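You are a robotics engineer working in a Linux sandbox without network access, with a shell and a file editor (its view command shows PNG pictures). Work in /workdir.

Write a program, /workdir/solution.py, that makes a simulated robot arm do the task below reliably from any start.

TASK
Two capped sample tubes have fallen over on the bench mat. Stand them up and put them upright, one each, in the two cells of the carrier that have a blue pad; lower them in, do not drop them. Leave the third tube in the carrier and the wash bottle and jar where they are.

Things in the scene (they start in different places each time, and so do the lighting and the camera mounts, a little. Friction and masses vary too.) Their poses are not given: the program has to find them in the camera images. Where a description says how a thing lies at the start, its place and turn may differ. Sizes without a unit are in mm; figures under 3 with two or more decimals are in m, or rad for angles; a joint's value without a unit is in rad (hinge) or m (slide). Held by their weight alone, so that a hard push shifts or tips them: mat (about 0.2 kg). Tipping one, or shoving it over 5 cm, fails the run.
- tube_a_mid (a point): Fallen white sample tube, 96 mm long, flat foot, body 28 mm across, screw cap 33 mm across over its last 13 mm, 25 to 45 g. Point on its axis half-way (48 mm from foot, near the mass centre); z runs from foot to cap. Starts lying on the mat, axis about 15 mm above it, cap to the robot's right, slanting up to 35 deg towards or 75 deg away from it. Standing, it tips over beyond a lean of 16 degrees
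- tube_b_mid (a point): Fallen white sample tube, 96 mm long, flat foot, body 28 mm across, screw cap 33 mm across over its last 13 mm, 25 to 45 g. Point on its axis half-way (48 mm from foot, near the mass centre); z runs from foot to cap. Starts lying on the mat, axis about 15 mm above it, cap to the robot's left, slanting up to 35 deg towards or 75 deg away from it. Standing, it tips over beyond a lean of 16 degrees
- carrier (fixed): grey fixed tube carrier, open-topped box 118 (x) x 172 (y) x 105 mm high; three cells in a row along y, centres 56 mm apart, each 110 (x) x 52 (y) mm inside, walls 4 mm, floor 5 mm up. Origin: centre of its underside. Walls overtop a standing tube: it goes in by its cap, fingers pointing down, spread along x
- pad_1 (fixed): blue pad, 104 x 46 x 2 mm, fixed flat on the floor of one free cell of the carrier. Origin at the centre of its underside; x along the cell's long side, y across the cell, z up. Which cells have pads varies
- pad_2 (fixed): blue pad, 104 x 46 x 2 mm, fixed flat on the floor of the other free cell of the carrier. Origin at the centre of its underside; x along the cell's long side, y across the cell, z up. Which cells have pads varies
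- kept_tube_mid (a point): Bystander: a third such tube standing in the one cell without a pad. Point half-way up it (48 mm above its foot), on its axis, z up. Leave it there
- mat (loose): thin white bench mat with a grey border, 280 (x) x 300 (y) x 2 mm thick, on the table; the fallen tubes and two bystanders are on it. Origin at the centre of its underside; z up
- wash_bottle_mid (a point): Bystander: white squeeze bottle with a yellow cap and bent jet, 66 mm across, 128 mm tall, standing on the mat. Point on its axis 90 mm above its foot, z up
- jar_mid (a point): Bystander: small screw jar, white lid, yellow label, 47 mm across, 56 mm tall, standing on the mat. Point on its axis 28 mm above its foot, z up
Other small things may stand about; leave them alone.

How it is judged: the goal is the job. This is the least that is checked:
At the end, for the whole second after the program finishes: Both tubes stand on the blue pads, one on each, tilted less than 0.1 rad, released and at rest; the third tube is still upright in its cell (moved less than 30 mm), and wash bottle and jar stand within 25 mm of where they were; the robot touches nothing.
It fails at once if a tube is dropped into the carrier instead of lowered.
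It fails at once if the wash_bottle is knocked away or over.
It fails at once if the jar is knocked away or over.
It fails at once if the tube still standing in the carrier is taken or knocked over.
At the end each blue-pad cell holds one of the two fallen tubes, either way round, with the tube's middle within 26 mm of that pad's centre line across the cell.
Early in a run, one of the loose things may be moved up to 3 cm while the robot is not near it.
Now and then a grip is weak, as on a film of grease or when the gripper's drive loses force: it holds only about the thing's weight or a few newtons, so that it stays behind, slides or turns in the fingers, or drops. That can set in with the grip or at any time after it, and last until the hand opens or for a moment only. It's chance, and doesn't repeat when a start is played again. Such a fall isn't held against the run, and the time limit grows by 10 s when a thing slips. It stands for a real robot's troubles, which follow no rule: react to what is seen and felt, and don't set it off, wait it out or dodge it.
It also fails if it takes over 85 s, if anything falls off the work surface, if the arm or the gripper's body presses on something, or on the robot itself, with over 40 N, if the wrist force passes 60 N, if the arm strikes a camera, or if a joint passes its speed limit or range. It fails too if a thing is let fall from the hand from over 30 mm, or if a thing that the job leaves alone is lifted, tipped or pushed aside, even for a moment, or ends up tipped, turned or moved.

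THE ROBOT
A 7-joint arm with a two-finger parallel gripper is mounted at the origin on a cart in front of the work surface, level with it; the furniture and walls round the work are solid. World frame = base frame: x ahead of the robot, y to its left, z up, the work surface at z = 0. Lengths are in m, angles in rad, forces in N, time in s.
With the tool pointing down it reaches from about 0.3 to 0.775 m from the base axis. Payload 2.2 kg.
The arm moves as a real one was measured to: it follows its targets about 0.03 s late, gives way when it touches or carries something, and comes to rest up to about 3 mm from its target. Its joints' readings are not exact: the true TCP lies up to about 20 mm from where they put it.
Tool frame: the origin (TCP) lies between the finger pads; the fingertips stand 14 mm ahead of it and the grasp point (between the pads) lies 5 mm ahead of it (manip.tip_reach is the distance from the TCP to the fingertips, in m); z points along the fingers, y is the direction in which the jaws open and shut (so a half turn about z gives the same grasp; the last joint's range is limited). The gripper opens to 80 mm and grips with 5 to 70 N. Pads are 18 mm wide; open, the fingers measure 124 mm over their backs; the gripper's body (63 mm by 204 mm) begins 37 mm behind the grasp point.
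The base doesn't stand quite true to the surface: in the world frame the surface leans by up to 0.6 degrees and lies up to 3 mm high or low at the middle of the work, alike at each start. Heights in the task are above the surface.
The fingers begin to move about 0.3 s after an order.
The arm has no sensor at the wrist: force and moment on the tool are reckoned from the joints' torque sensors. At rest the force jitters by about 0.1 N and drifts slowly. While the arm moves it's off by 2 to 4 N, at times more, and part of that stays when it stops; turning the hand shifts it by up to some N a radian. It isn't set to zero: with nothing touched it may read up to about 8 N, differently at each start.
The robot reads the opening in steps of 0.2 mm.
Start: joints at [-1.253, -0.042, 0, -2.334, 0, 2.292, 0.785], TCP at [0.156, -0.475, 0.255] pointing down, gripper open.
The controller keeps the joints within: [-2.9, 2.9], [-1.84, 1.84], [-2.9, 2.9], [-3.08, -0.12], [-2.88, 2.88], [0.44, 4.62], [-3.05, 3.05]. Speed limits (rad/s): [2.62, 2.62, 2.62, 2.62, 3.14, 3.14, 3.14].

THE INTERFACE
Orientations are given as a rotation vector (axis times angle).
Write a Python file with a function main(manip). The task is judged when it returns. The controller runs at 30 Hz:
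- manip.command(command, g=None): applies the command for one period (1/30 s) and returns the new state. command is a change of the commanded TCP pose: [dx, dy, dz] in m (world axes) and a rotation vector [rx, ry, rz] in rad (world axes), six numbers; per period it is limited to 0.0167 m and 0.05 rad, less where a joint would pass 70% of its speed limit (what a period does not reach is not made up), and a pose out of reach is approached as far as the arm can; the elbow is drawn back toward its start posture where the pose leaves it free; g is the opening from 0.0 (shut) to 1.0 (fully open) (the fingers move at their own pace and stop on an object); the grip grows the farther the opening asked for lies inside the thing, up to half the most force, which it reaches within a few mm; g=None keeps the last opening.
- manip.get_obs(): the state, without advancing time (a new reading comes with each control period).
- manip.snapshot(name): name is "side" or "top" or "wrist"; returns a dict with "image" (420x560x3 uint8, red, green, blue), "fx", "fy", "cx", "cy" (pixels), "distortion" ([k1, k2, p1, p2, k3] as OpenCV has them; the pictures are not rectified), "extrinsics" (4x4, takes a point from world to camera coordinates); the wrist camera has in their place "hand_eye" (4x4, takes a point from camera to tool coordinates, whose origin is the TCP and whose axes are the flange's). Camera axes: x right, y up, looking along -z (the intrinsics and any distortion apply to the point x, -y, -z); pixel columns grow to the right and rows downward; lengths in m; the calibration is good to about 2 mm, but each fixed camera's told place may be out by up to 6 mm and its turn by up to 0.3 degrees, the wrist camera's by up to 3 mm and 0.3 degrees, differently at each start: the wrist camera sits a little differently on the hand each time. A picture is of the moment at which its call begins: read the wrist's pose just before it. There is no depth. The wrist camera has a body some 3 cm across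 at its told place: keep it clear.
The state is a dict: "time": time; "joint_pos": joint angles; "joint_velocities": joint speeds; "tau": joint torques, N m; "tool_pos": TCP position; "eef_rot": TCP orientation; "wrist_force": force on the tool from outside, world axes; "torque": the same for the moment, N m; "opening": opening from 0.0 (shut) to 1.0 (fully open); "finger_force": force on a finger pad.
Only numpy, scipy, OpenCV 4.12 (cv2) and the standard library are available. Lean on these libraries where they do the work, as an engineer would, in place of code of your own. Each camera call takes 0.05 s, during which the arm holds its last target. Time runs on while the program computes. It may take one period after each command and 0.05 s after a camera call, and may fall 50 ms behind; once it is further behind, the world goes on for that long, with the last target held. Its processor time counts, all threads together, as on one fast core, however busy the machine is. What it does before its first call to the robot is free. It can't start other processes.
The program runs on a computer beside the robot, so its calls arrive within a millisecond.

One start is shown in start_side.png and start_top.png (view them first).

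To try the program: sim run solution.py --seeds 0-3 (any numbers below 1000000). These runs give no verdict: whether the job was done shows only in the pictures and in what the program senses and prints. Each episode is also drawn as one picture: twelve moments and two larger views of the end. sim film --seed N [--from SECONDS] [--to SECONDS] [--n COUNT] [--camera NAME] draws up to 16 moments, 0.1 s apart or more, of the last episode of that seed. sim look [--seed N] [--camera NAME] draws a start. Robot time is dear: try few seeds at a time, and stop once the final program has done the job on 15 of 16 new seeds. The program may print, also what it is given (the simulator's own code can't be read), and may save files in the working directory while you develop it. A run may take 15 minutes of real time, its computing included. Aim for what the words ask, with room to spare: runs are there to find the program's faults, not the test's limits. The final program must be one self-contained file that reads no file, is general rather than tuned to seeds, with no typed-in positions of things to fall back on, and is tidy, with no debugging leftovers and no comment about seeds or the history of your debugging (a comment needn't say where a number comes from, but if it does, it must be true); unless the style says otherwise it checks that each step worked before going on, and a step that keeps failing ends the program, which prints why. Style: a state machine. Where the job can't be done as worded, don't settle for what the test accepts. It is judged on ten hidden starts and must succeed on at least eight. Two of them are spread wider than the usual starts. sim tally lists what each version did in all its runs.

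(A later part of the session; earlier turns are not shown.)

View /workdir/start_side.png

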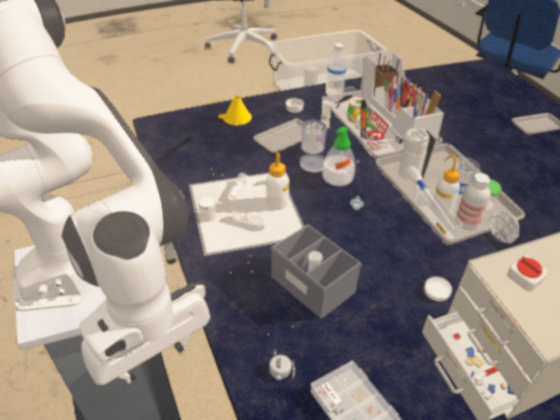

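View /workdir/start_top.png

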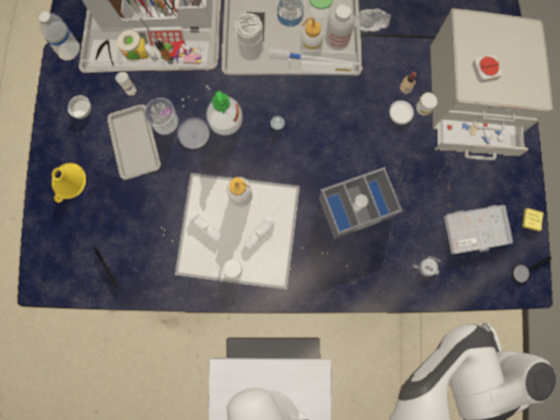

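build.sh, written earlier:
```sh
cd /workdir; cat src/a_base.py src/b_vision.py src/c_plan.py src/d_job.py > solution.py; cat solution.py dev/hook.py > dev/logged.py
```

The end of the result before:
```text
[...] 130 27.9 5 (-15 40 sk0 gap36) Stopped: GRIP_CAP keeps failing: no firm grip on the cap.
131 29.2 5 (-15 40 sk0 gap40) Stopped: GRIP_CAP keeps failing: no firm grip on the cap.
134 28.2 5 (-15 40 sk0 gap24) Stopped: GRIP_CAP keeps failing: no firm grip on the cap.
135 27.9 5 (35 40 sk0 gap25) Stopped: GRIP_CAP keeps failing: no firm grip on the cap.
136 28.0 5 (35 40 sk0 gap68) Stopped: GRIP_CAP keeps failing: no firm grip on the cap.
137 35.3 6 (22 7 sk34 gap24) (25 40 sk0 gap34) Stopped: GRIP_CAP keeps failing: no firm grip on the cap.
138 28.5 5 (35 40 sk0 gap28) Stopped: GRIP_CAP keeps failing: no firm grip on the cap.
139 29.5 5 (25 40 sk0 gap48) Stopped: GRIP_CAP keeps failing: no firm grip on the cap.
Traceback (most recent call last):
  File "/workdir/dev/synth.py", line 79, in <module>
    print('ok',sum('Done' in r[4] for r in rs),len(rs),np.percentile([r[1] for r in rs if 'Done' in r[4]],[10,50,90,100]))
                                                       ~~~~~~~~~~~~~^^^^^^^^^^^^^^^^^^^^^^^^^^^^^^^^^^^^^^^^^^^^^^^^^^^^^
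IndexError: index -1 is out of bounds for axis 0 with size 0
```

```bash
cd /workdir; sed -i 's/,\.36)$/,.385)/; s/w==\.36/w==.385/; s/w>\.36/w>.385/' dev/synth.py; python3 - <<'E'
import sys;sys.path.insert(0,'dev');from ed import F
f=F('b_vision.py')
f.cut("        rings = [view.edge_match","    low, high =",'''        total = 0.6 * tube_score(view, field, mids, axes)
        for height, radius in (TOP_RIM, CONE_RIM):
            points = (mids + height * axes)[:, None] + radius * RING @ frames
            match = view.edge_match(field, points, np.cross(UP, RING) @ frames)
            total += 0.2 * np.where(view.sees(points), match, CLEAR_FIT).mean(1)
        return total

''')
f.r('''def find_slip(view, held, on_cap):
    """The tube's new pose in the tool frame if it has clearly turned or slid, else None."""''','''def find_slip(view, held, on_cap, suspected):
    """The tube's new pose in the tool frame if it has clearly turned or slid, else None."""''').r("    return free if free.quality > max(kept.quality + 0.08, FAINT_FIT) else None","    needed = kept.quality + 0.05 if suspected else max(kept.quality + 0.11, CLEAR_FIT)\n    return free if free.quality > needed else None")
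f.r("(0.07, 0.025)","(0.05, 0.014)").r("    return sorted(tubes, key=lambda tube: -tube.quality)",'''    tubes.sort(key=lambda tube: -tube.quality)
    return [tube for i, tube in enumerate(tubes)
            if not any(inside(tube.mid, np.r_[better.mid[:2], better.yaw], (0.08, 0.027))
                       for better in tubes[:i])]''').w()
F('a_base.py').r("0.3, 0.38","0.3, 0.36").w()
f=F('d_job.py')
f.r("self.held, self.arm.on_cap)","self.held, self.arm.on_cap, self.arm.was_weak)")
f.r("deque([0], maxlen=3)\n","deque([0], maxlen=3)\n        self.was_weak = False  # at any time during the present grip\n").r("        self.target[:3, 3] += change","        self.was_weak = self.holding and (self.was_weak or not self.firm)\n        self.target[:3, 3] += change")
f.r("centre, 0.2, 4)","centre, 0.2, 6)")
f.cut('''        """Strikes off each cell''','''    def recover''','''        """Strikes off the cell in which the tube is seen standing."""
        carrier = self.scene.carrier
        above = cell_centre(carrier, self.empty_cells[0], CARRIER_TOP)
        distance = 0.19 + 0.02 * self.setbacks[self.state]
        self.must_travel(self.viewpoints(above, [distance], cell_yaws(carrier), [-0.2]))
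        view, _ = self.arm.look(Calibration.CARRIER)
        floor = lattice(np.linspace(-0.04, 0.04, 65), np.linspace(-0.011, 0.011, 19), [0])
        lowered, self.lowered = self.lowered, False
        for cell in self.empty_cells[:1] if lowered else self.empty_cells:
            mids = apply(flat_frame(carrier), floor + (0, cell * CELL_PITCH, PAD_TOP + TUBE_HALF))
            if fit_standing_tube(view, mids).quality > (CLEAR_FIT if lowered else SURE_FIT):
                self.empty_cells.remove(cell)
                self.setbacks.clear()
                self.lost_at = [tube.mid for tube in self.others
                                if not inside(tube.mid, self.scene.mat, MAT_HALF)]
                return State.SEARCH if self.empty_cells else State.DONE
        self.lowered = lowered
        return self.setback("the tube is not seen standing on a pad",
                            State.CHECK_CELLS if lowered else State.SEARCH)

''')
f.r("        self.exit = [shifted(self.goal, 0.06 * UP)]\n","        self.exit, self.lowered = [shifted(self.goal, 0.06 * UP)], True\n").r("        self.exit = []         #","        self.lowered = False   # whether a tube has just been lowered into the next cell\n        self.exit = []         #").w()
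s=open('dev/t9.py').read().replace(">.029)",">.029,False)").replace("(0,15,-15,35)","(0,-20,20,-50)");open('dev/t9.py','w').write(s)
E
sed -i 's/,\.2,4)/,.2,6)/' dev/t10.py; sh dev/build.sh; python3 dev/t9.py; python3 dev/t10.py;  timeout 400 python3 dev/synth.py 0 140 | grep -v 'ok$' | tail
```

```text
7 0: q0.30 p-61 a18 q0.38 p-56 a19 - 0.10s | 7 -20: q0.24 p-71 a18 q0.38 p-56 a19 SLIP 0.09s | 7 20: q0.12 p-37 a17 q0.38 p-56 a19 SLIP 0.09s | 7 -50: q0.12 p-111 a17 q0.38 p-56 a19 SLIP 0.09s | 
8 0: q0.29 p-61 a18 q0.27 p-64 a19 - 0.08s | 8 -20: q0.24 p-71 a18 q0.27 p-64 a19 - 0.08s | 8 20: q0.08 p-41 a12 q0.27 p-64 a19 - 0.08s | 8 -50: q0.14 p-103 a17 q0.27 p-64 a19 - 0.08s | 
9 0: q0.31 p-61 a18 q0.32 p-61 a20 - 0.09s | 9 -20: q0.25 p-71 a18 q0.32 p-61 a20 - 0.09s | 9 20: q0.10 p-41 a9 q0.32 p-61 a20 SLIP 0.08s | 9 -50: q0.15 p-102 a18 q0.32 p-61 a20 SLIP 0.08s | 
12 0: q0.46 p-1 a42 - 0.04s | 12 -20: q0.35 p-15 a42 q0.45 p-0 a44 - 0.12s | 12 20: q0.19 p15 a45 q0.45 p-0 a44 SLIP 0.11s | 12 -50: q0.31 p-45 a43 q0.45 p-0 a44 SLIP 0.11s | 
15 0: q0.44 p-5 a44 - 0.04s | 15 -20: q0.35 p-15 a40 q0.45 p-6 a45 - 0.11s | 15 20: q0.22 p15 a41 q0.45 p-6 a45 SLIP 0.11s | 15 -50: q0.30 p-45 a42 q0.45 p-6 a45 SLIP 0.11s | 
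18 0: q0.46 p-5 a43 - 0.04s | 18 -20: q0.34 p-15 a40 q0.50 p-8 a42 SLIP 0.11s | 18 20: q0.23 p16 a40 q0.50 p-8 a42 SLIP 0.11s | 18 -50: q0.30 p-45 a44 q0.50 p-8 a42 SLIP 0.12s | 
26 0: q0.25 p-78 a39 q0.24 p-67 a43 - 0.12s | 26 -20: q0.19 p-89 a43 q0.24 p-67 a43 - 0.11s | 26 20: q0.21 p-58 a40 q0.24 p-67 a43 - 0.11s | 26 -50: q0.17 p-126 a37 q0.24 p-67 a43 - 0.11s | 
27 0: q0.32 p-76 a39 q0.34 p-43 a47 - 0.11s | 27 -20: q0.19 p-96 a45 q0.34 p-43 a47 SLIP 0.11s | 27 20: q0.29 p-48 a40 q0.34 p-43 a47 - 0.12s | 27 -50: q0.15 p-125 a37 q0.34 p-43 a47 SLIP 0.11s | 
22 0: q0.46 p2 a43 - 0.04s | 22 -20: q0.35 p-17 a42 q0.41 p2 a45 - 0.11s | 22 20: q0.16 p17 a36 q0.41 p2 a45 SLIP 0.11s | 22 -50: q0.21 p-48 a43 q0.41 p2 a45 SLIP 0.11s | 
23 0: q0.49 p-1 a42 - 0.04s | 23 -20: q0.27 p-15 a42 q0.47 p0 a43 SLIP 0.12s | 23 20: q0.16 p19 a42 q0.47 p0 a43 SLIP 0.11s | 23 -50: q0.19 p-55 a46 q0.47 p0 a43 SLIP 0.12s | 
18 0: q0.35 p-52 a36 q0.38 p-32 a44 - 0.10s | 18 -20: q0.28 p-68 a36 q0.38 p-32 a44 - 0.11s | 18 20: q0.29 p-38 a45 q0.38 p-32 a44 - 0.12s | 18 -50: q0.18 p-98 a38 q0.38 p-32 a44 SLIP 0.11s | 
True [0, 1] ['0.45', '0.30', '0.14'] True ['0.31', '0.27', '0.15']
True [0, 1] ['0.54', '0.27', '0.23'] True ['0.33', '0.26', '0.11']
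True [-1, 1] ['0.18', '0.52', '0.29'] True ['0.35', '0.33', '0.17', '0.11']
True [0, 1] ['0.51', '0.23', '0.23'] True ['0.35', '0.30', '0.17', '0.13']
True [-1, 1] ['0.26', '0.56', '0.20'] True ['0.35', '0.31', '0.15']
True [0, 1] ['0.58', '0.14', '0.20'] True ['0.41', '0.25', '0.14', '0.13', '0.12']
True [-1, 0] ['0.26', '0.18', '0.55'] True ['0.32', '0.31', '0.12', '0.12']
True [-1, 0] ['0.25', '0.17', '0.58'] True ['0.31', '0.30', '0.12']
ok 105 105 [46.14 48.8  63.24 73.  ]
```

```bash
cd /workdir; cat > dev/brief.py <<'E'
import sys,re
for l in sys.stdin:
    l=l.rstrip();t=l.strip()
    if l.startswith('seed') and 'drawn' in l: last=l;continue
    if l.startswith('seed'): print('\n\n'+l,end=' ')
    elif 'peaks' in t: print(t[t.index('{'):])
    elif m:=re.match(r'([\d.]+) s  (\w+)',t):
        if m[2] in('SEARCH','APPROACH','RECOVER'): print('\n  %s %s'%(m[1],m[2]),end=' ')
    elif t.startswith('cands'): print('c%.2f'%max(map(float,re.findall(r'0\.\d*',t))),end=' ')
    elif t.startswith('touch'): print('touch',t.split()[1],re.search(r'true (\[.*?\])',t)[1],end=' ')
    elif t.startswith('held'): print('H'+t.split()[2]+'/'+t.split()[4],end=' ')
    elif t.split()[:1] in(['seen'],['grip'],['lying'],['standing']): print(re.sub(r' +',' ',t).replace('standing q ','S').replace('lying q ','L'),end=' ')
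    else: print('\n  >>',t,end=' ')
print('\n',last)
E
timeout 3000 sim run dev/logged.py --seeds 20,25,43,23,19,61 | tee data/log1.txt | python3 dev/brief.py
```

```text


seed 20: ran (48.01 s, 1.51 s of it while the program computed) {'wrist_N': 8.26, 'joint_speed': 0.6}

  >> printed: 
  2.4 SEARCH c0.32 seen [457. 195.] [547. 176.] [355. 213.] [446. 122.] [421. 283.] c0.36 
  5.5 APPROACH grip lean -45 along 40 skew 0 gap 16 yaw 2.03 L0.28 [0.8 3.2 0. ] H0.47/1.8 touch True [-0.1 -1.   3.6] H0.50/1.1 S0.46 [-0.3 0.8 -0. ] H0.49/0.3 touch True [-0.2 -0.5 -3.2] S0.36 [-0.7 1.7 -0. ] 
  23.9 SEARCH c0.29 seen [454. 198.] [545. 179.] [353. 216.] [419. 287.] c0.30 
  27.6 APPROACH grip lean 25 along 13 skew 0 gap 37 yaw 1.66 L0.31 [ 1.3 -1.7 0. ] H0.40/0.2 touch True [-0.3 -0.2 -1.3] H0.36/-4.4 H0.39/0.4 S0.48 [-2.3 -2.8 -0. ] H0.48/0.9 touch True [-0.2 -0.7 -2.5] S0.37 [ 0.5 1. -0. ] 
  >> Done: both tubes stand on the blue pads. 
  >> data/r_a476b357.pkl 

seed 25: ran (10.28 s, 1.22 s of it while the program computed) {'wrist_N': 2.13, 'joint_speed': 0.43}

  >> printed: 
  2.2 SEARCH c0.34 seen [488. 188.] [382. 186.] [582. 175.] c0.34 seen [488. 188.] [382. 186.] [582. 175.] c0.26 seen [488. 188.] [382. 186.] [582. 175.] c0.35 seen [489. 188.] [382. 186.] [582. 175.] 
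  >> Stopped: a tube is missing: it is neither in sight on the bench nor upright on a pad. 
  >> data/r_39ddeec8.pkl 

seed 43: ran (65.56 s, 2.26 s of it while the program computed) {'wrist_N': 7.03, 'joint_speed': 0.6}

  >> printed: 
  1.9 SEARCH c0.40 seen [445. 124.] [340. 140.] [537. 108.] [437. 193.] [459. 62.] c0.45 
  4.8 APPROACH grip lean 22 along 7 skew 34 gap 24 yaw 1.25 L0.34 [1.8 4.3 0. ] touch True [-0.2 -1.8  0.6] 
  >> the tube had to be laid down for a better grip c0.57 
  12.8 APPROACH grip lean 15 along 13 skew 0 gap 47 yaw 0.83 L0.47 [0.3 0.2 0. ] H0.39/0.4 touch True [ 0.1 -1.2  1.4] H0.41/0.3 S0.56 [ 4.8 -1.7 -0. ] H0.48/-0.7 touch True [-0.3 -0.3 -3. ] S0.44 [-3.5 -2.7 -0. ] 
  32.2 SEARCH c0.31 seen [444. 124.] [339. 140.] [535. 108.] [457. 62.] c0.42 
  35.5 APPROACH grip lean 22 along 7 skew 40 gap 8 yaw -1.54 L0.39 [0.2 1.8 0. ] touch True [-0.2 -1.1  1.6] 
  >> the tube had to be laid down for a better grip c0.51 
  45.3 APPROACH grip lean 35 along 40 skew 0 gap 47 yaw -1.11 L0.54 [3.4 0.2 0. ] H0.44/-0.2 touch True [-0.4 -0.6  0.4] H0.43/-0.3 S0.60 [ 1. 0.3 -0. ] H0.52/-0.7 touch True [-0.4 -0.4 -1. ] S0.40 [-0.5 -1.5 -0. ] 
  >> Done: both tubes stand on the blue pads. 
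  >> data/r_08667815.pkl 

seed 23: ran (61.06 s, 1.89 s of it while the program computed) {'wrist_N': 6.87, 'joint_speed': 0.58}

  >> printed: 
  2.2 SEARCH c0.35 seen [453. 243.] [316. 302.] [550. 253.] [465. 181.] [403. 333.] c0.44 
  5.2 APPROACH grip lean 22 along 7 skew 40 gap 28 yaw -1.48 L0.36 [0.3 1.1 0. ] touch True [-0.5 -0.5  0.8] 
  >> the tube had to be laid down for a better grip c0.60 
  14.0 APPROACH grip lean 15 along 13 skew 0 gap 31 yaw -1.44 L0.49 [0.8 0.9 0. ] H0.33/-3.3 H0.34/-1.2 touch True [ 0.1 -0.5  0.3] H0.31/-3.1 H0.32/-2.1 S0.58 [ 1.3 0.2 -0. ] H0.44/-0.5 touch True [-0.5 -0.7  0.1] S0.48 [-1.1 -1.8 -0. ] 
  33.7 SEARCH c0.24 seen [453. 244.] [349. 241.] [551. 254.] [403. 333.] c0.39 
  37.2 APPROACH grip lean -32 along 13 skew 0 gap 20 yaw 4.59 L0.35 [ 0.9 -0.1 0. ] H0.30/-0.7 H0.30/-1.2 touch True [-0.2 -1.6 -1.4] H0.32/-1.5 H0.32/-1.0 S0.56 [ 0.3 -0.5 -0. ] H0.43/-2.5 touch True [-0.1 -0.5  6.5] S0.43 [ 0.6 -0.6 -0. ] 
  >> Done: both tubes stand on the blue pads. 
  >> data/r_80cd40f5.pkl 

seed 19: ran (42.63 s, 1.85 s of it while the program computed) {'wrist_N': 5.85, 'joint_speed': 0.54}

  >> printed: 
  2.1 SEARCH c0.38 seen [533. 42.] [437. 85.] [621. 5.] [494. -15.] c0.45 
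  4.8 APPROACH grip lean -22 along 7 skew 40 gap 12 yaw 1.03 L0.48 [-3. -5.5 0. ] touch True [-0.2 -0.4  1. ] 
  >> the tube had to be laid down for a better grip c0.44 
  15.7 APPROACH grip lean -15 along 40 skew 0 gap 40 yaw 2.05 L0.45 [ 0.1 -0.2 0. ] H0.30/-2.4 H0.33/0.1 touch True [-0.2  0.1  3.5] H0.30/-1.6 H0.33/0.9 S0.58 [ 0.1 2.6 -0. ] H0.51/-0.1 touch True [-0.7 -0.4  0.3] S0.46 [-7.9 -2. -0. ] 
  34.7 SEARCH c0.37 seen [533. 42.] [438. 84.] [621. 4.] c0.31 seen [532. 41.] [438. 84.] [621. 4.] c0.29 seen [532. 41.] [438. 84.] [621. 4.] c0.31 seen [533. 41.] [438. 84.] [621. 4.] 
  >> Stopped: a tube is missing: it is neither in sight on the bench nor upright on a pad. 
  >> data/r_efbb5d0b.pkl 

seed 61: ran (66.97 s, 2.27 s of it while the program computed) {'wrist_N': 7.49, 'joint_speed': 0.62}

  >> printed: 
  2.5 SEARCH c0.35 seen [471. 132.] [565. 161.] [368. 113.] [498. 74.] [453. 208.] c0.33 
  5.1 APPROACH grip lean -22 along 7 skew 40 gap 24 yaw 1.78 L0.34 [ 3.2 -0. 0. ] touch True [-0.2 -0.4 -0.2] 
  >> the tube had to be laid down for a better grip c0.54 
  15.3 APPROACH grip lean -35 along 40 skew 0 gap 39 yaw 1.95 L0.51 [-0.6 0.2 0. ] H0.44/-0.1 touch True [-0.1 -0.7  2.9] H0.42/-0.0 S0.62 [ 0.6 1.1 -0. ] H0.53/-0.8 touch True [-0.5 -1.  -0.2] S0.36 [-0.5 -1. -0. ] 
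  33.0 SEARCH c0.34 seen [474. 132.] [567. 161.] [371. 112.] [455. 208.] c0.40 
  36.5 APPROACH grip lean 22 along 7 skew 40 gap 24 yaw 1.80 L0.33 [ 1.5 -2.9 0. ] touch True [ 0.8 -1.5  2.6] 
  >> the tube had to be laid down for a better grip c0.55 
  47.5 APPROACH grip lean 35 along 40 skew 0 gap 46 yaw 1.76 L0.43 [ 0.3 -0.1 0. ] H0.38/0.1 touch True [-0.3 -0.5 -2.5] H0.38/0.1 S0.53 [-0.6 -1. -0. ] H0.49/-0.7 touch True [-0.5 -1.2  0.2] S0.49 [ 0.3 -2.7 -0. ] 
  >> Done: both tubes stand on the blue pads. 
  >> data/r_6b3c14cd.pkl 
  >> 6 run 
 seed 61 drawn, picture: /workdir/pics/film_26_61.png
```

```bash
cd /workdir; cat > dev/t11.py <<'E'
import pickle
for f in('solution.py','dev/draw.py'): exec(open(f).read())
ims=[]
for n,t in(('39ddeec8',2.5),('efbb5d0b',35),('80cd40f5',2.5)):
    R=pickle.load(open(f'data/r_{n}.pkl','rb'));v=View(R['shots'][0][2]);b,c=bench_and_clutter(v);im=v.image[...,::-1].copy();im[b==0]//=3;im[c>0,2]=255;ims.append(im)
    i=[k for k,s in enumerate(R['shots']) if s[1]['time']>t][0];s=R['shots'][i][2];im=s['image'][...,::-1].copy()
    for f in sorted([f for f in R['fits'] if f[1]==i],key=lambda f:-f[6])[:2]:
        v=View(s,np.eye(4));v.axes,v.eye=f[2:4];draw_tube(im,v,Tube(f[4],f[5]))
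    im[yellow_colour(v)>0,1]=255
    ims+=[im,cv2.resize(cv2.applyColorMap((R['map'][::-1,::-1]*8+40*(R['map'][::-1,::-1]>0)).clip(0,255).astype(np.uint8),cv2.COLORMAP_JET),(560,420))]
R=pickle.load(open(f'data/r_80cd40f5.pkl','rb'));ims+=[s[2]['image'][...,::-1] for s in R['shots'][-2:]]
R=pickle.load(open(f'data/r_a476b357.pkl','rb'));ims+=[s[2]['image'][...,::-1] for s in R['shots'][-1:]]
montage(ims,3,'pics/m.png')
E
python3 dev/t11.py; python3 dev/trace.py data/r_80cd40f5.pkl 58.4 59.9
```

View /workdir/pics/m.png

```text
58.41 INSERT [ 619.7 -150.4  100.2] [-0.3 -0.6  1.6] [-13.4   1.8   1. ] w36.9 F0.0
58.44 INSERT [ 619.7 -150.4  100.2] [-0.5 -0.7  0.8] [-13.8   1.8   0.6] w40.1 F0.0
58.48 INSERT [ 619.7 -150.4  100.2] [-0.5 -0.8  0.2] [-13.8   1.9   0.6] w43.3 F0.0
58.51 INSERT [ 619.7 -150.4  100.2] [-0.4 -0.9 -0.2] [-13.8   1.9   0.6] w46.5 F0.0
58.54 INSERT [ 619.7 -150.4  100.2] [-0.3 -1.  -0.3] [-13.9   1.8   0.5] w49.2 F0.0
58.58 CHECK_ [ 619.7 -150.4  100.6] [-0.2 -1.  -0.2] [-14.    1.8   0.7] w50.7 F0.0
58.61 CHECK_ [ 619.7 -150.4  101.2] [-0.  -0.9 -0.4] [-14.    1.7   0.2] w51.2 F0.0
58.64 CHECK_ [ 619.7 -150.4  102.2] [ 0.2 -0.9 -0.7] [-14.1   1.7   0. ] w51.7 F0.0
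58.67 CHECK_ [ 619.7 -150.4  103.6] [ 0.5 -1.  -1.1] [-14.2   1.9  -0.3] w51.7 F0.0
58.71 CHECK_ [ 619.7 -150.4  105.2] [ 0.8 -1.  -1.5] [-14.3   1.6  -0.9] w52.0 F0.0
58.74 CHECK_ [ 619.7 -150.4  107.2] [ 1.1 -1.1 -1.7] [-14.1   1.5  -1.3] w52.0 F0.0
58.77 CHECK_ [ 619.7 -150.4  109.6] [ 1.2 -1.1 -1.8] [-14.4   1.4  -1.8] w52.0 F0.0
58.81 CHECK_ [ 619.7 -150.4  112.2] [ 1.2 -1.1 -1.6] [-13.7   1.9  -1.8] w52.0 F0.0
58.84 CHECK_ [ 619.7 -150.4  115.2] [ 1.3 -1.2 -1.3] [-13.3   1.8  -1.4] w52.0 F0.0
58.88 CHECK_ [ 619.7 -150.4  118.6] [ 1.3 -1.2 -0.9] [-13.3   1.7  -2.1] w52.0 F0.0
58.91 CHECK_ [ 619.7 -150.4  122.2] [ 1.4 -1.2 -0.4] [-13.5   1.8  -1.8] w52.0 F0.0
58.94 CHECK_ [ 619.7 -150.4  126.2] [ 1.4 -1.2 -0. ] [-13.3   1.7  -2.3] w52.0 F0.0
58.98 CHECK_ [ 619.7 -150.4  130.6] [ 1.4 -1.2  0.2] [-13.1   1.5  -1.8] w52.0 F0.0
59.01 CHECK_ [ 619.4 -151.1  135.3] [ 1.4 -1.2  0.3] [-14.    1.7  -1.6] w52.0 F0.0
59.04 CHECK_ [ 618.9 -152.3  140.4] [ 1.5 -0.8  0.3] [-13.6   2.5  -1.9] w52.0 F0.0
59.08 CHECK_ [ 618.1 -154.3  145.9] [ 1.7 -0.   0.1] [-12.6   2.9  -1.5] w52.0 F0.0
59.11 CHECK_ [ 617.  -156.8  151.8] [ 2.   0.8 -0. ] [-12.3   3.6  -1.8] w52.0 F0.0
59.14 CHECK_ [ 615.7 -159.7  157.7] [ 2.2  1.5 -0.2] [-12.8   3.7  -0.9] w52.0 F0.0
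59.17 CHECK_ [ 614.5 -162.6  163.3] [ 2.2  1.5 -0. ] [-12.6   3.5  -1.3] w52.0 F0.0
59.21 CHECK_ [ 613.3 -165.6  168.6] [1.7 0.3 0.6] [-12.3   2.9  -0.5] w52.0 F0.0
59.24 CHECK_ [ 612.  -168.5  173.6] [ 1.  -1.6  1.4] [-13.2   2.8  -0. ] w52.0 F0.0
59.27 CHECK_ [ 610.8 -171.4  178.2] [ 0.1 -3.6  2.2] [-12.8   1.1  -0.1] w52.0 F0.0
59.31 CHECK_ [ 609.5 -174.3  182.5] [-0.6 -5.1  2.7] [-12.8   0.9   0.1] w52.0 F0.0
59.34 CHECK_ [ 608.3 -177.2  186.4] [-1.1 -5.8  2.8] [-13.2   1.   -0.2] w52.0 F0.0
59.38 CHECK_ [ 607.  -180.1  190. ] [-1.2 -5.6  2.6] [-13.3   1.3  -0.2] w52.0 F0.0
59.41 CHECK_ [ 605.8 -183.   193.3] [-1.  -4.8  2.1] [-13.5   1.9  -0.4] w52.0 F0.0
59.44 CHECK_ [ 604.8 -185.3  195.9] [-0.7 -3.6  1.4] [-13.2   1.7  -0.6] w52.0 F0.0
59.48 CHECK_ [ 604.1 -186.9  197.7] [-0.4 -3.1  1. ] [-13.2   1.6  -0.2] w52.0 F0.0
59.51 CHECK_ [ 603.7 -187.9  198.8] [-0.4 -3.2  0.9] [-13.    1.6  -0.2] w52.0 F0.0
59.54 CHECK_ [ 603.5 -188.3  199.2] [-0.5 -3.8  0.9] [-13.3   1.2  -0.1] w52.0 F0.0
59.58 CHECK_ [ 603.5 -188.3  199.2] [-0.6 -4.5  1. ] [-13.4   0.7  -0.1] w52.0 F0.0
59.61 CHECK_ [ 603.5 -188.3  199.2] [-0.7 -4.7  1. ] [-13.6   0.8  -0.6] w52.0 F0.0
59.64 CHECK_ [ 603.5 -188.3  199.2] [-0.6 -3.9  0.9] [-13.8   1.   -0.7] w52.0 F0.0
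```

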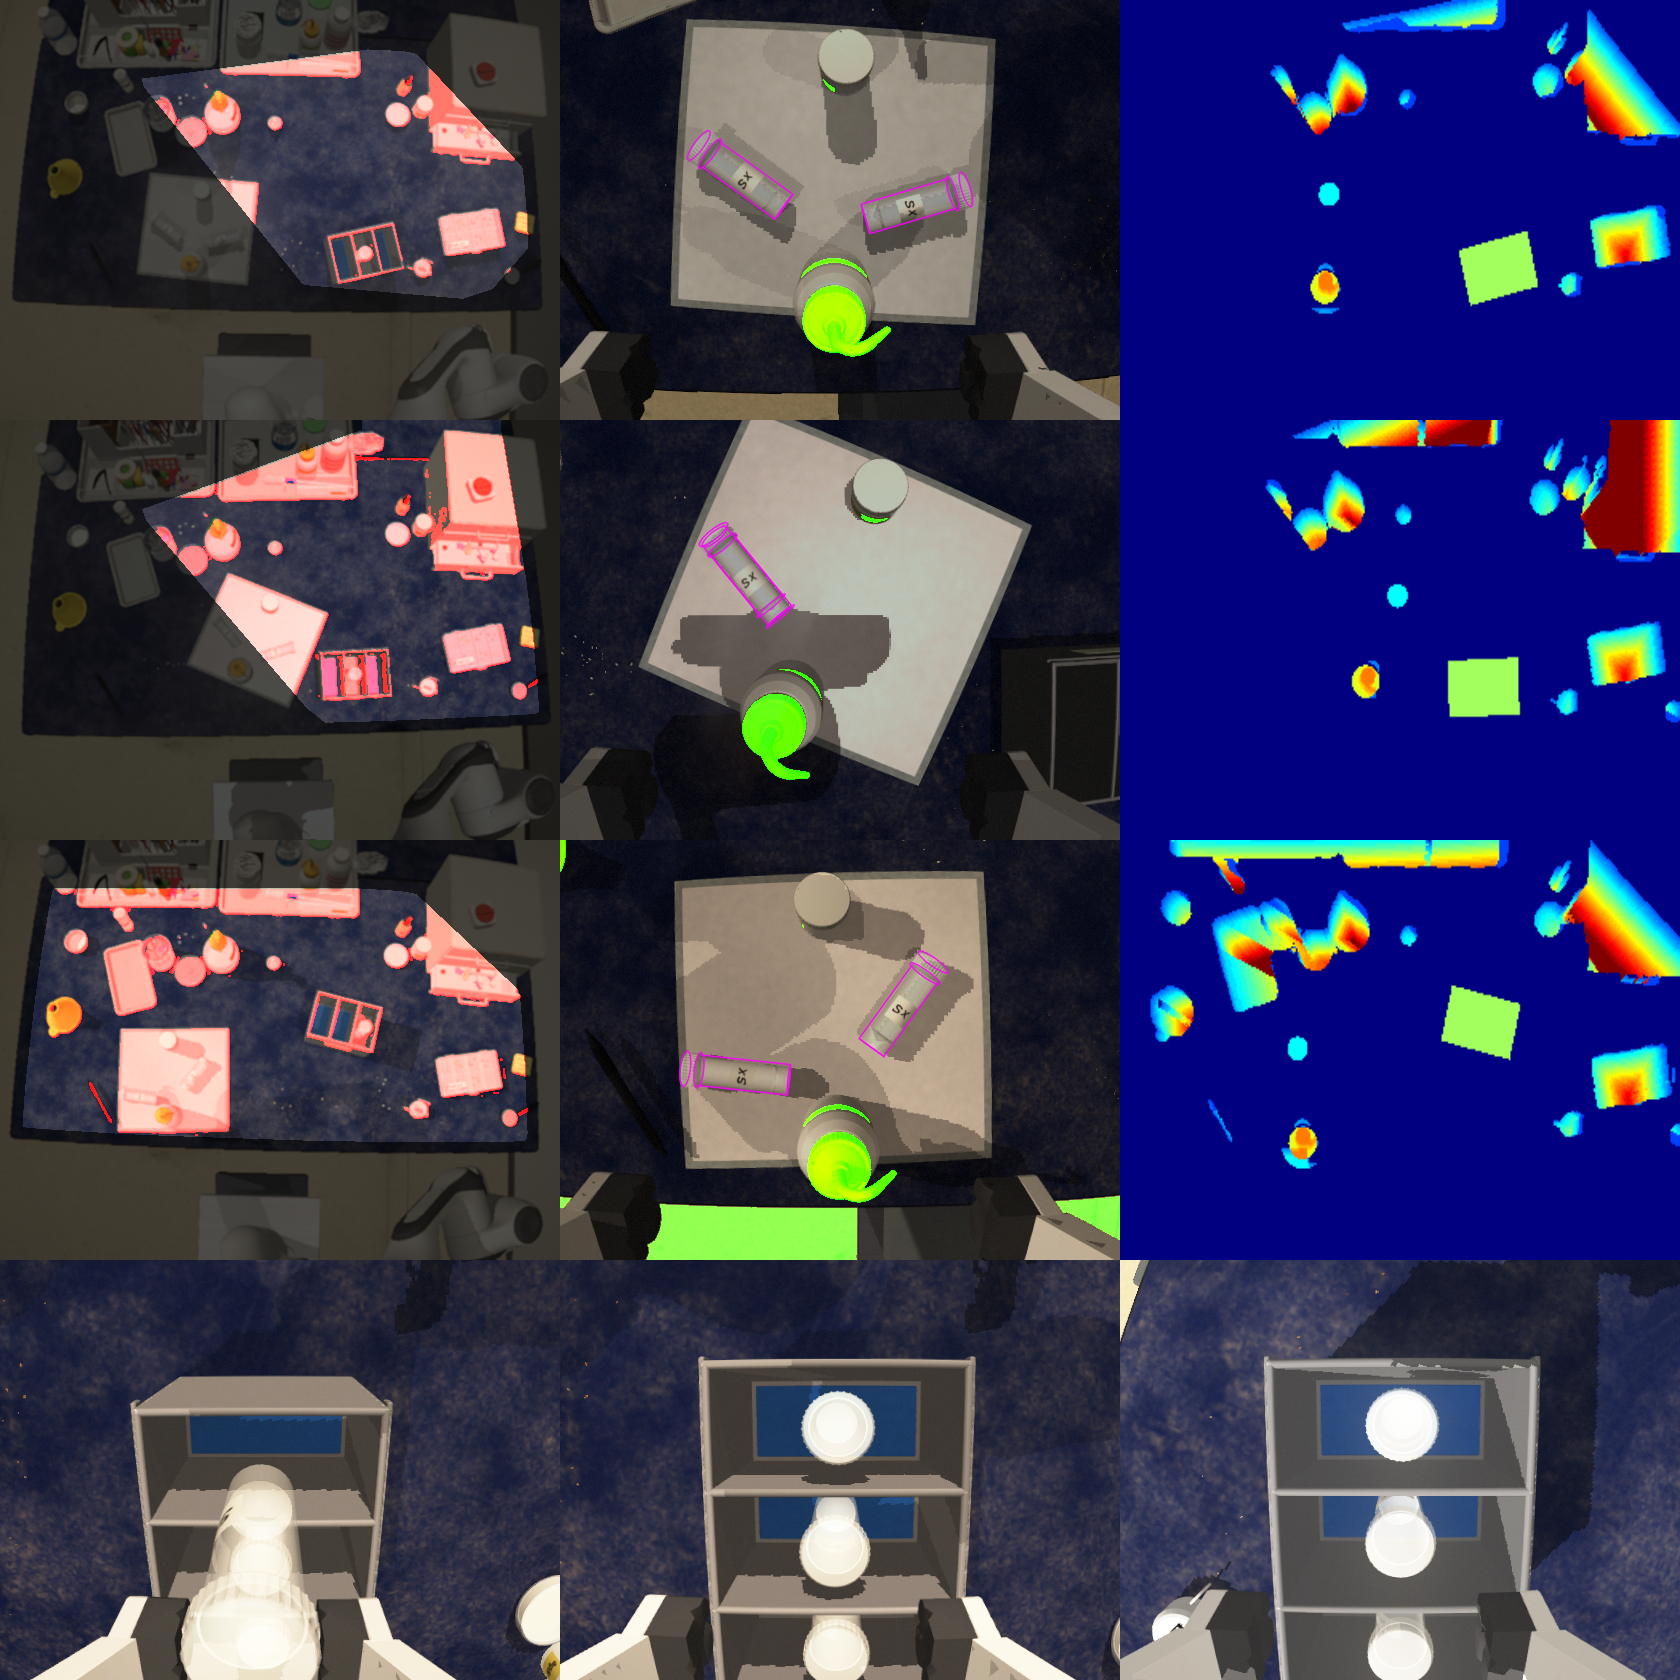

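```bash
cd /workdir; python3 dev/trace.py data/r_80cd40f5.pkl 57.6 58.4; grep -B8 -A2 '6.5\]' data/log1.txt;  python3 - <<'E'
import sys;sys.path.insert(0,'dev');from ed import F
f=F('b_vision.py')
f.cut("def yellow_colour","def find_bottle",'''def yellow_colour(view):
    """The most strongly yellow parts of the picture; the beige floor is not among them."""
    red, _, blue = cv2.split(cv2.blur(view.image.astype(np.float32), (3, 3)))
    yellowness = (red - blue) / (red + blue + 20)
    return (yellowness > max(0.2, 0.55 * cv2.blur(yellowness, (7, 7)).max())).astype(np.uint8)


''').r("0.7 * sides + 0.3 * round_top","0.5 * sides + 0.5 * round_top").w()
f=F('c_plan.py')
f.r("(blue > 1.15 * red + 3.0)","((blue > 1.05 * red) & (red < 110))").r("    cloth = labels == 1 + stats[1:, cv2.CC_STAT_AREA].argmax()\n","    areas = stats[:, cv2.CC_STAT_AREA]\n    cloth = (labels > 0) & (areas[labels] > 0.12 * areas[1:].max())\n").w()
s=open('dev/hook.py').read()
s=s.replace("*[(x[:2]*1e3).round() for x in [s.scene.mat,s.obstacles.bottle,s.obstacles.jar]+[t.mid for t in r]]","(s.scene.mat[:2]*1e3).round(),*[((x[:2]-s.scene.mat[:2])@flat_frame(s.scene.mat)[:2,:2]*1e3).round(1) for x in [s.obstacles.bottle,s.obstacles.jar]+[t.mid for t in r]]")
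s=s.replace("def run(s): JOB.append(s); _run(s)","""def run(s):
    JOB.append(s); _run(s); print('FINISHED %.1f'%s.arm.obs['time'])
    s.arm.jaws=.08;s.travel(s.viewpoints(s.scene.mat*[1,1,0],[.42],[0]));v,_=s.arm.look(Calibration.MAT);s.obstacles.locate_bystanders(v,s.scene.mat);s.loose_tubes(v,s.scene.mat)""")
open('dev/hook.py','w').write(s)
E
sh dev/build.sh; python3 dev/t10.py; cat > dev/t12.py <<'E'
import pickle,glob
for f in('solution.py','dev/draw.py'): exec(open(f).read())
s=pickle.load(open('data/p0.pkl','rb'))[0][3];A=[]
for i in range(140):
    s['image']=cv2.imread(f'data/top/look_{i}.png')[...,::-1].copy();v=View(s);b,c=bench_and_clutter(v);m=find_mat(v);bo=find_bottle(v,m)
    A.append((b.sum(),np.nonzero(b[:,280])[0].max(),np.nonzero(b[250])[0].min(),np.linalg.norm(bo[:2]-m[:2])*1e3 if bo is not None else -1))
print(np.percentile(A,[0,2,50,98,100],axis=0).round())
ims=[]
for f in sorted(glob.glob('data/r_*')):
    R=pickle.load(open(f,'rb'));t,sd=View(R['shots'][0][2]),View(R['shots'][1][2]);O=Obstacles(t,sd,find_mat(t),find_carrier(t))
    for v in(t,sd):
        b,c=bench_and_clutter(v);im=v.image[...,::-1].copy();im[b==0]//=3;im[c>0,2]=255;ims.append(im)
    h=O.clutter.sum(0)[::-1,::-1];ims.append(cv2.applyColorMap((h*6+60*(h>0)).astype(np.uint8),cv2.COLORMAP_JET))
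    v=View(R['shots'][4][2],np.eye(4));im=v.image[...,::-1].copy();im[yellow_colour(v)>0,1]=255;ims.append(im)
montage([cv2.resize(i,(240,180),interpolation=cv2.INTER_AREA) for i in ims],8,'pics/m.png')
E
python3 dev/t12.py
```

View /workdir/pics/m.png

```text
57.61 INSERT [ 619.7 -150.4  107.4] [-0.3 -0.7 -0.4] [-13.7   1.5  -0.1] w30.9 F35.0
57.64 INSERT [ 619.7 -150.4  106.8] [-0.3 -0.7 -0.3] [-13.6   1.6   0.2] w30.9 F35.0
57.67 INSERT [ 619.7 -150.4  106.2] [-0.3 -0.7  0.2] [-13.6   1.6   0.4] w30.9 F35.0
57.71 INSERT [ 619.7 -150.4  105.6] [-0.3 -0.8  0.6] [-13.7   1.7   0.4] w30.9 F35.0
57.74 INSERT [ 619.7 -150.4  105. ] [-0.3 -0.7  0.9] [-13.5   1.7   0.7] w30.9 F35.0
57.77 INSERT [ 619.7 -150.4  104.4] [-0.4 -0.7  1. ] [-13.4   1.6   0.8] w30.9 F35.0
57.81 INSERT [ 619.7 -150.4  103.8] [-0.4 -0.7  0.9] [-13.5   1.7   0.6] w30.9 F35.0
57.84 INSERT [ 619.7 -150.4  103.2] [-0.4 -0.7  0.7] [-13.2   1.6   0.5] w30.9 F35.0
57.88 INSERT [ 619.7 -150.4  102.6] [-0.4 -0.8  0.5] [-13.4   1.3   0.6] w30.9 F35.0
57.91 INSERT [ 619.7 -150.4  102. ] [-0.4 -0.7  0.3] [-15.   3.  12.] w30.9 F35.1
57.94 INSERT [ 619.7 -150.4  101.4] [-0.  -0.7  1. ] [-13.2   1.6   1.3] w30.9 F35.0
57.98 INSERT [ 619.7 -150.4  100.8] [-0.  -0.6  1.5] [-13.9   1.8   4.3] w30.9 F35.0
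58.01 INSERT [ 619.7 -150.4  100.2] [-0.  -0.6  2.1] [-13.9   1.8   4.6] w30.9 F35.0
58.04 INSERT [ 619.7 -150.4  100.2] [ 0.  -0.5  2.7] [-13.8   1.9   4.6] w30.9 F35.0
58.08 INSERT [ 619.7 -150.4  100.2] [ 0.  -0.5  2.7] [-13.7   1.8   4.6] w30.9 F35.0
58.11 INSERT [ 619.7 -150.4  100.2] [ 0.  -0.5  2.7] [-13.8   1.8   4.7] w30.9 F35.0
58.14 INSERT [ 619.7 -150.4  100.2] [ 0.  -0.5  2.7] [-13.9   1.7   4.8] w30.9 F35.0
58.17 INSERT [ 619.7 -150.4  100.2] [ 0.  -0.5  2.7] [-13.9   1.9   4.9] w30.9 F35.0
58.21 INSERT [ 619.7 -150.4  100.2] [ 0.  -0.6  2.7] [-13.9   1.8   4.9] w30.9 F35.0
58.24 INSERT [ 619.7 -150.4  100.2] [ 0.  -0.6  2.7] [-13.9   2.    5. ] w30.9 F35.0
58.27 INSERT [ 619.7 -150.4  100.2] [ 0.  -0.6  2.7] [-14.    2.    5.1] w30.9 F35.0
58.31 INSERT [ 619.7 -150.4  100.2] [ 0.  -0.6  2.7] [-13.9   1.9   5.1] w30.9 F35.0
58.34 INSERT [ 619.7 -150.4  100.2] [ 0.  -0.5  2.7] [-12.9   1.4   2.1] w31.9 F0.5
58.38 INSERT [ 619.7 -150.4  100.2] [-0.1 -0.6  2.3] [-13.    1.5   1.5] w34.1 F0.0

               touch True cmd dz -4.6 true [-0.2 -1.6 -1.4] [ 0.462 -0.026  0.061  2.443  0.982]
               held q 0.32 dpitch -1.5 [ 0.4  0.4 -2.4] F 35.0 w 26.5
               held q 0.32 dpitch -1.0 [ 0.1  0.4 -1.9] F 35.0 w 26.5
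     50.2 s  GRIP_CAP
               standing q 0.56 [ 0.3 -0.5 -0. ]
     54.2 s  CARRY
               held q 0.43 dpitch -2.5 [ 0.6  0.1 -0.6] F 35.0 w 31.4
     55.8 s  INSERT
               touch True cmd dz 3.8 true [-0.1 -0.5  6.5] [ 0.62  -0.15   0.096  1.341 -0.   ]
     58.5 s  CHECK_CELLS
               standing q 0.43 [ 0.6 -0.6 -0. ]
True [0, 1] ['0.56', '0.31', '0.16'] True ['0.31', '0.27', '0.15']
True [0, 1] ['0.59', '0.26', '0.23'] True ['0.33', '0.26', '0.11']
True [-1, 1] ['0.21', '0.62', '0.32'] True ['0.35', '0.33', '0.17', '0.11']
True [0, 1] ['0.56', '0.25', '0.27'] True ['0.35', '0.30', '0.17', '0.13']
True [-1, 1] ['0.28', '0.62', '0.23'] True ['0.35', '0.31', '0.15']
True [0, 1] ['0.66', '0.18', '0.22'] True ['0.41', '0.25', '0.14', '0.13', '0.12']
True [-1, 0] ['0.28', '0.22', '0.64'] True ['0.32', '0.31', '0.12', '0.12']
True [-1, 0] ['0.22', '0.20', '0.66'] True ['0.31', '0.30', '0.12']
[[ 1.29047e+05  2.96000e+02  1.90000e+01 -1.00000e+00]
 [ 1.31345e+05  2.96000e+02  2.10000e+01  8.20000e+01]
 [ 1.44342e+05  3.03000e+02  3.20000e+01  1.02000e+02]
 [ 1.51809e+05  3.12000e+02  4.20000e+01  1.13000e+02]
 [ 1.52732e+05  3.14000e+02  4.40000e+01  1.16000e+02]]
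```

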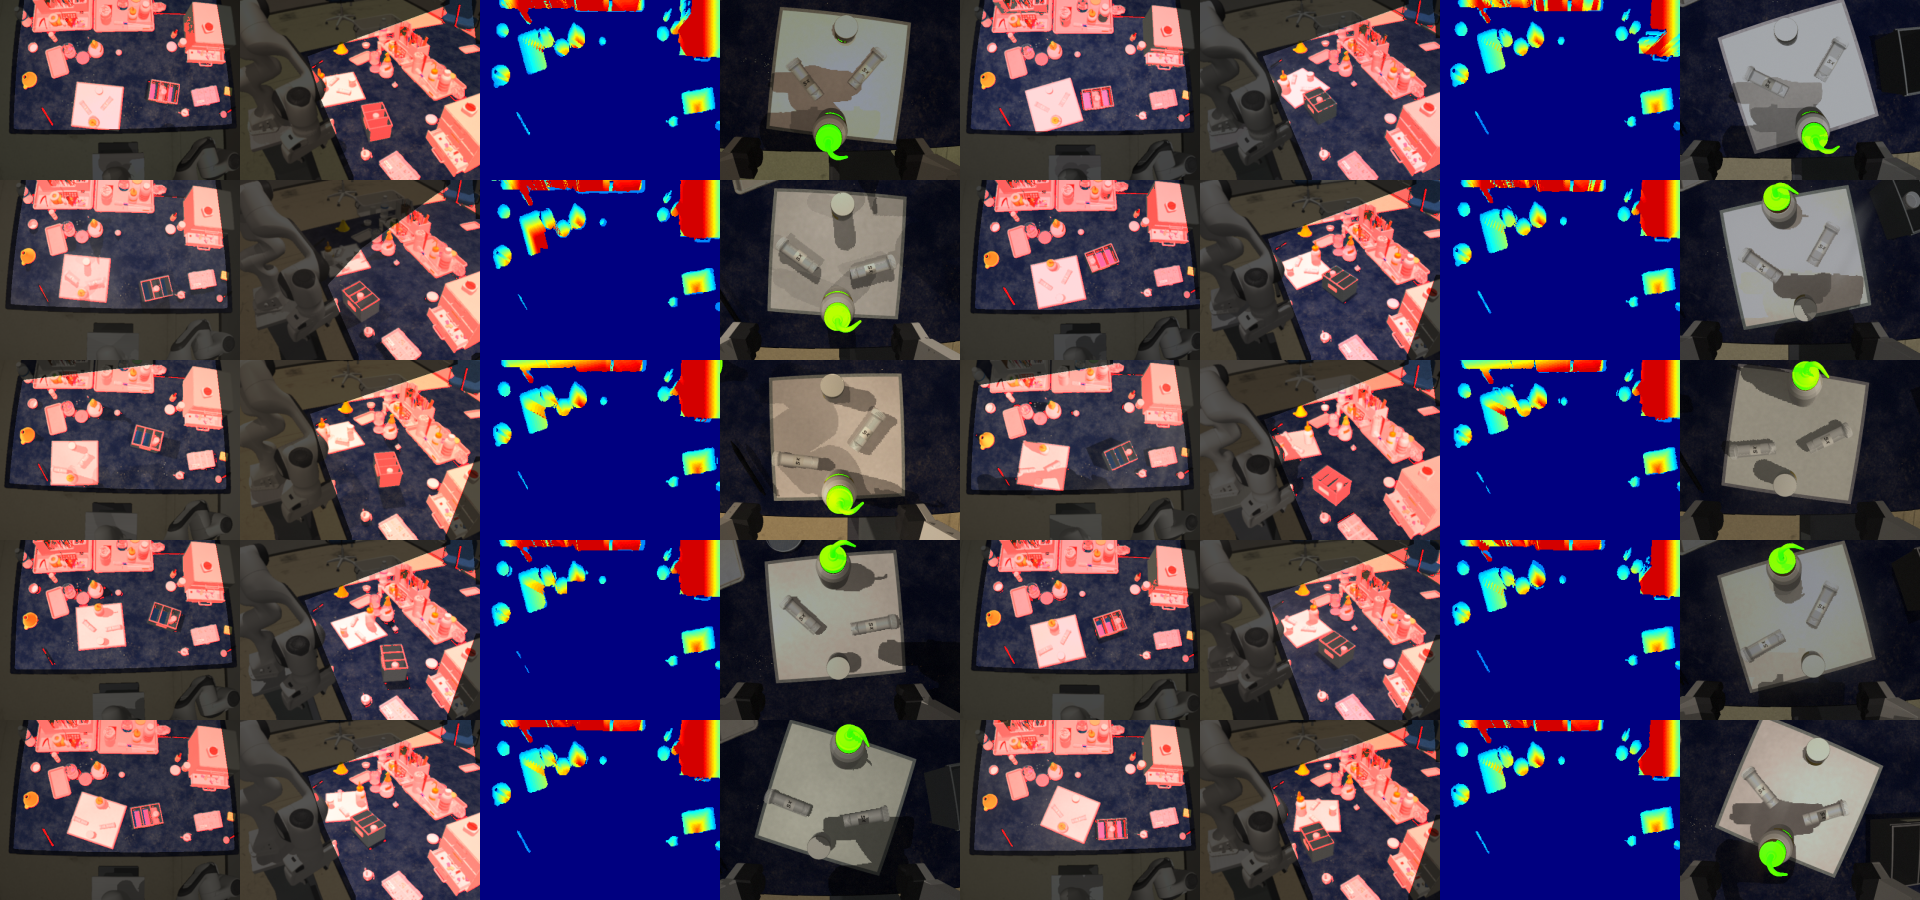

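```bash
cd /workdir; python3 - <<'E'
import sys;sys.path.insert(0,'dev');from ed import F
f=F('b_vision.py')
f.cut("def yellow_colour","# ---------------------------------------------------------------- tubes",'''def yellowest(view, points):
    """Which of the points are the most strongly yellow; the beige floor falls well short."""
    red, _, blue = cv2.split(cv2.blur(view.image.astype(np.float32), (3, 3)))
    yellowness = view.sample((red - blue) / (red + blue + 20), points)
    return yellowness > max(0.2, 0.55 * yellowness.max())


def find_bottle(view, mat):
    """Centre of the wash bottle's cap, the widest yellow patch over the mat, or None."""
    grid = level_grid((*mat[:2], BOTTLE_TOP - 0.01), 0.19, 0.002)
    depth = 0.002 * cv2.distanceTransform(yellowest(view, grid).astype(np.uint8), cv2.DIST_L2, 5)
    depth[~inside(grid, mat, MAT_HALF + 0.01)] = 0
    return grid[depth > 0.9 * depth.max()].mean(0) if depth.max() > 0.01 else None


''').w()
F('c_plan.py').r("(view.sample(yellow_colour(view), points) > 0)","yellowest(view, points)").r("*product((22, 0, -22), (-0.007, 0.007), (20, -20, 34, -34, 48, -48))]","*product((32, 20, 0, -20), [0.011], skews),\n                   *product((10, 0, -20, -32), [-0.011], skews)]").r("        options = [*product((45","        skews = (20, -20, 34, -34, 48, -48)\n        options = [*product((45").w()
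F('a_base.py').r("FAINT_FIT, CLEAR_FIT, SURE_FIT = 0.2, 0.3, 0.36  # qualities of a tube's fit to a picture\n","FAINT_FIT, CLEAR_FIT, SURE_FIT = 0.2, 0.3, 0.36  # qualities of a tube's fit to a picture\nSURPRISE_FIT = 0.43  # needed to believe that a dropped tube has landed upright\n").w()
F('d_job.py').r("standing.quality > SURE_FIT","standing.quality > SURPRISE_FIT").r("(CLEAR_FIT if lowered else SURE_FIT)","(SURE_FIT if lowered else SURPRISE_FIT)").r("self.tube.quality < CLEAR_FIT","self.tube.quality < SURE_FIT").w()
E
cat > dev/drop.py <<'E'

# Development only: opens the fingers once per state below, to exercise the recovery.
_cmd=Proxy.command; DROPS={'TURN_OVER':45,'CARRY':13}; LEFT=[0]
def cmd(s,c,g=None):
    st=JOB[0].state.name
    if st in DROPS:
        DROPS[st]-=1
        if DROPS[st]==9: del DROPS[st]; LEFT[0]=5; print('FORCED DROP')
    if LEFT[0]: LEFT[0]-=1; g=.6
    return _cmd(s,c,g)
Proxy.command=cmd
E
sh dev/build.sh; cat dev/logged.py dev/drop.py > dev/dropping.py; timeout 400 python3 dev/synth.py 0 140 | grep  'Stopped\|^ok\|gap[0-9])\|gap1[0-4])'; timeout 3000 sim run dev/dropping.py --seeds 25,19,5 | tee data/log2.txt | python3 dev/brief.py
```

```text
9 24.4 2 (32 11 sk40 gap20) (25 13 sk0 gap50) Stopped: GRIP_CAP has no free way to where it must go.
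115 21.8 2 (10 -11 sk34 gap35) (25 13 sk0 gap43) Stopped: GRIP_CAP has no free way to where it must go.
ok 103 105 [46.12 48.9  62.6  77.6 ]


seed 25: ran (75.48 s, 3.17 s of it while the program computed) {'wrist_N': 7.59, 'joint_speed': 0.59}

  >> printed: 
  2.2 SEARCH c0.34 seen [488. 188.] [-105.9 -8.8] [94.1 -6.1] [-24.7 -78.5] [-9.4 82.3] c0.39 
  5.3 APPROACH grip lean 35 along 40 skew 0 gap 48 yaw -1.30 L0.41 [-0.5 1.4 0. ] 
  >> the grip has gone weak 
  8.9 RECOVER c0.36 
  11.3 APPROACH grip lean 35 along 40 skew 0 gap 49 yaw -1.32 L0.41 [-0.6 0.9 0. ] 
  >> FORCED DROP 
  >> the tube slipped out of the fingers 
  16.1 RECOVER 
  17.7 SEARCH c0.42 S0.25 [-18.7 37.4 -0. ] seen [489. 188.] [-106.2 -9.8] [93.7 -6.2] [ -11.3 -145.6] c0.47 
  19.9 APPROACH grip lean 32 along 13 skew 0 gap 51 yaw -0.89 L0.38 [-0.2 0. 0. ] H0.38/-4.5 touch True [-0.3 -1.3  2.4] H0.39/-4.7 S0.65 [ 1.7 -3.5 -0. ] 
  >> FORCED DROP 
  >> the grip has gone weak 
  34.1 RECOVER 
  >> the tube slipped out of the fingers 
  34.4 RECOVER 
  35.9 SEARCH c0.21 S0.74 [ 5.3 3.7 -0. ] seen [489. 188.] [-106.3 -9.9] [93.6 -6.3] [ 161.2 -207.7] [126.6 14. ] S0.58 [ 0.8 1. -0. ] H0.48/0.4 touch True [-0.5 -0.4 -3.9] S0.58 [-5.6 -2.3 -0. ] 
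  48.1 SEARCH c0.32 seen [489. 188.] [-105.8 -9.3] [94.2 -6.4] [-9.1 82.2] c0.32 
  51.2 APPROACH grip lean 15 along 40 skew 0 gap 24 yaw 0.93 L0.37 [-0.1 -0. 0. ] H0.30/0.6 H0.29/1.0 touch True [-0.3 -0.1 -0.8] H0.29/-1.8 H0.29/0.2 S0.65 [-1.5 -2. -0. ] H0.48/0.4 touch True [-0.3 -1.1 -0.7] S0.57 [-0.3 -1.2 -0. ] 
  >> FINISHED 71.6 c0.15 seen [489. 188.] [-105.8 -9.3] [94.1 -6.3] 
  >> Done: both tubes stand on the blue pads. 
  >> data/r_39ddeec8.pkl 

seed 19: ran (82.16 s, 2.89 s of it while the program computed) {'wrist_N': 6.49, 'joint_speed': 0.58}

  >> printed: 
  2.0 SEARCH c0.38 seen [533. 42.] [-105.5 1.5] [95.9 0.9] [-13.2 -68.1] [-16. 81.7] c0.45 
  4.8 APPROACH grip lean -20 along 11 skew 34 gap 25 yaw 1.27 L0.47 [1.5 1.9 0. ] 
  >> no firm grip on the tube c0.49 
  11.9 APPROACH grip lean -15 along 40 skew 0 gap 8 yaw 1.26 L0.37 [ 1.8 -0.5 0. ] 
  >> FORCED DROP 
  >> the tube slipped out of the fingers 
  16.6 RECOVER 
  17.3 SEARCH c0.39 S0.26 [ 3.9 12.5 -0. ] seen [531. 42.] [-103.6 2.3] [97.8 2.3] [-16.7 82.3] [-49.8 -10. ] c0.43 
  20.7 APPROACH grip lean 15 along 40 skew 0 gap 28 yaw 0.69 L0.38 [-0.2 -1.8 0. ] H0.30/0.1 H0.32/30.7 touch True [-0.1 -0.3  1.3] H0.33/-1.3 H0.34/31.8 S0.60 [-2.1 -3.8 -0. ] 
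  >> FORCED DROP 
  >> the grip has gone weak 
  33.6 RECOVER 
  >> the tube slipped out of the fingers 
  33.8 RECOVER 
  35.4 SEARCH c0.26 S0.75 [13.9 2.4 -0. ] seen [532. 42.] [-104.7 2. ] [96.7 1.5] [ 188.5 -120.2] [-50.7 -10.4] S0.63 [ 1.3 3.3 -0. ] H0.50/-0.6 touch True [-0.4 -0.3 -2.5] S0.54 [-0.8 -2.7 -0. ] 
  47.2 SEARCH c0.34 seen [532. 41.] [-105.6 2.4] [96.1 0.8] [-50.4 -10.5] c0.38 
  50.0 APPROACH grip lean -35 along 40 skew 0 gap 8 yaw 1.47 L0.34 [2.8 0.3 0. ] H0.34/2.2 H0.29/-98.2 touch True [ 0.1 -1.7  3.6] H0.39/2.4 S0.54 [ 0.1 -1.3 -0. ] 
  >> the grip has gone weak 
  65.3 RECOVER H0.44/4.9 H0.48/5.0 touch True [-0.4 -1.2  4.6] H0.47/3.5 S0.52 [-5.2 4.3 -0. ] H0.47/-0.0 touch True [-0.3 -0.9 -1.6] S0.59 [-0.7 1.1 -0. ] 
  >> FINISHED 78.5 c0.18 seen [532. 41.] [-105.1 2.1] [96.1 0.9] 
  >> Done: both tubes stand on the blue pads. 
  >> data/r_efbb5d0b.pkl 

seed 5: ran (73.99 s, 3.06 s of it while the program computed) {'wrist_N': 8.8, 'joint_speed': 0.6}

  >> printed: 
  2.1 SEARCH c0.38 seen [487. 23.] [90.5 4.6] [-104. -6.5] [-37.1 80. ] [-12.4 -70.5] c0.42 
  4.7 APPROACH grip lean 35 along 40 skew 0 gap 82 yaw 1.80 L0.42 [-1. 1.3 0. ] 
  >> FORCED DROP 
  >> the tube slipped out of the fingers 
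  11.0 RECOVER 
  12.6 SEARCH c0.48 S0.26 [ -2.8 -55.9 -0. ] seen [487. 24.] [90.4 3.5] [-104.1 -7.1] [-27.1 230. ] c0.52 
  15.6 APPROACH grip lean 35 along 40 skew 0 gap 68 yaw 1.73 L0.49 [-0.4 -2.1 0. ] H0.39/1.1 touch True [-0.2 -1.3 -0.6] H0.39/0.5 S0.63 [-1.1 -4.6 -0. ] 
  >> FORCED DROP 
  >> the grip has gone weak 
  28.4 RECOVER 
  >> the tube slipped out of the fingers 
  28.6 RECOVER 
  30.2 SEARCH c0.21 S0.73 [-0.1 2.7 -0. ] seen [487. 24.] [90.3 3.1] [-104.3 -7.5] [-15. 279.] S0.59 [-1.5 2.4 -0. ] H0.48/0.7 touch True [-0.5 -0.3 -2.1] S0.52 [-1. -0.7 -0. ] 
  41.9 SEARCH c0.35 seen [488. 24.] [90.7 5.2] [-103.7 -7.2] [-12.2 -70.4] c0.39 
  45.0 APPROACH grip lean -35 along 40 skew 0 gap 20 yaw 2.15 L0.30 [1.4 2.5 0. ] 
  >> the grip has gone weak 
  50.0 RECOVER c0.40 
  53.0 APPROACH grip lean -35 along 40 skew 0 gap 20 yaw 2.15 L0.31 [3.6 1.9 0. ] H0.49/-0.9 touch True [-0.3 -0.8  1.4] H0.48/-0.9 S0.64 [-1.7 2.7 -0. ] H0.47/-0.0 touch True [-0.4 -0.5 -0. ] S0.53 [-0.3 -0.8 -0. ] 
  >> FINISHED 70.6 c0.16 seen [484. 25.] [90.5 4.6] [-103.5 -6.1] 
  >> Done: both tubes stand on the blue pads. 
  >> data/r_c6008bcf.pkl 
  >> 3 run 
 seed 25 drawn, picture: /workdir/pics/film_29_25.png
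```

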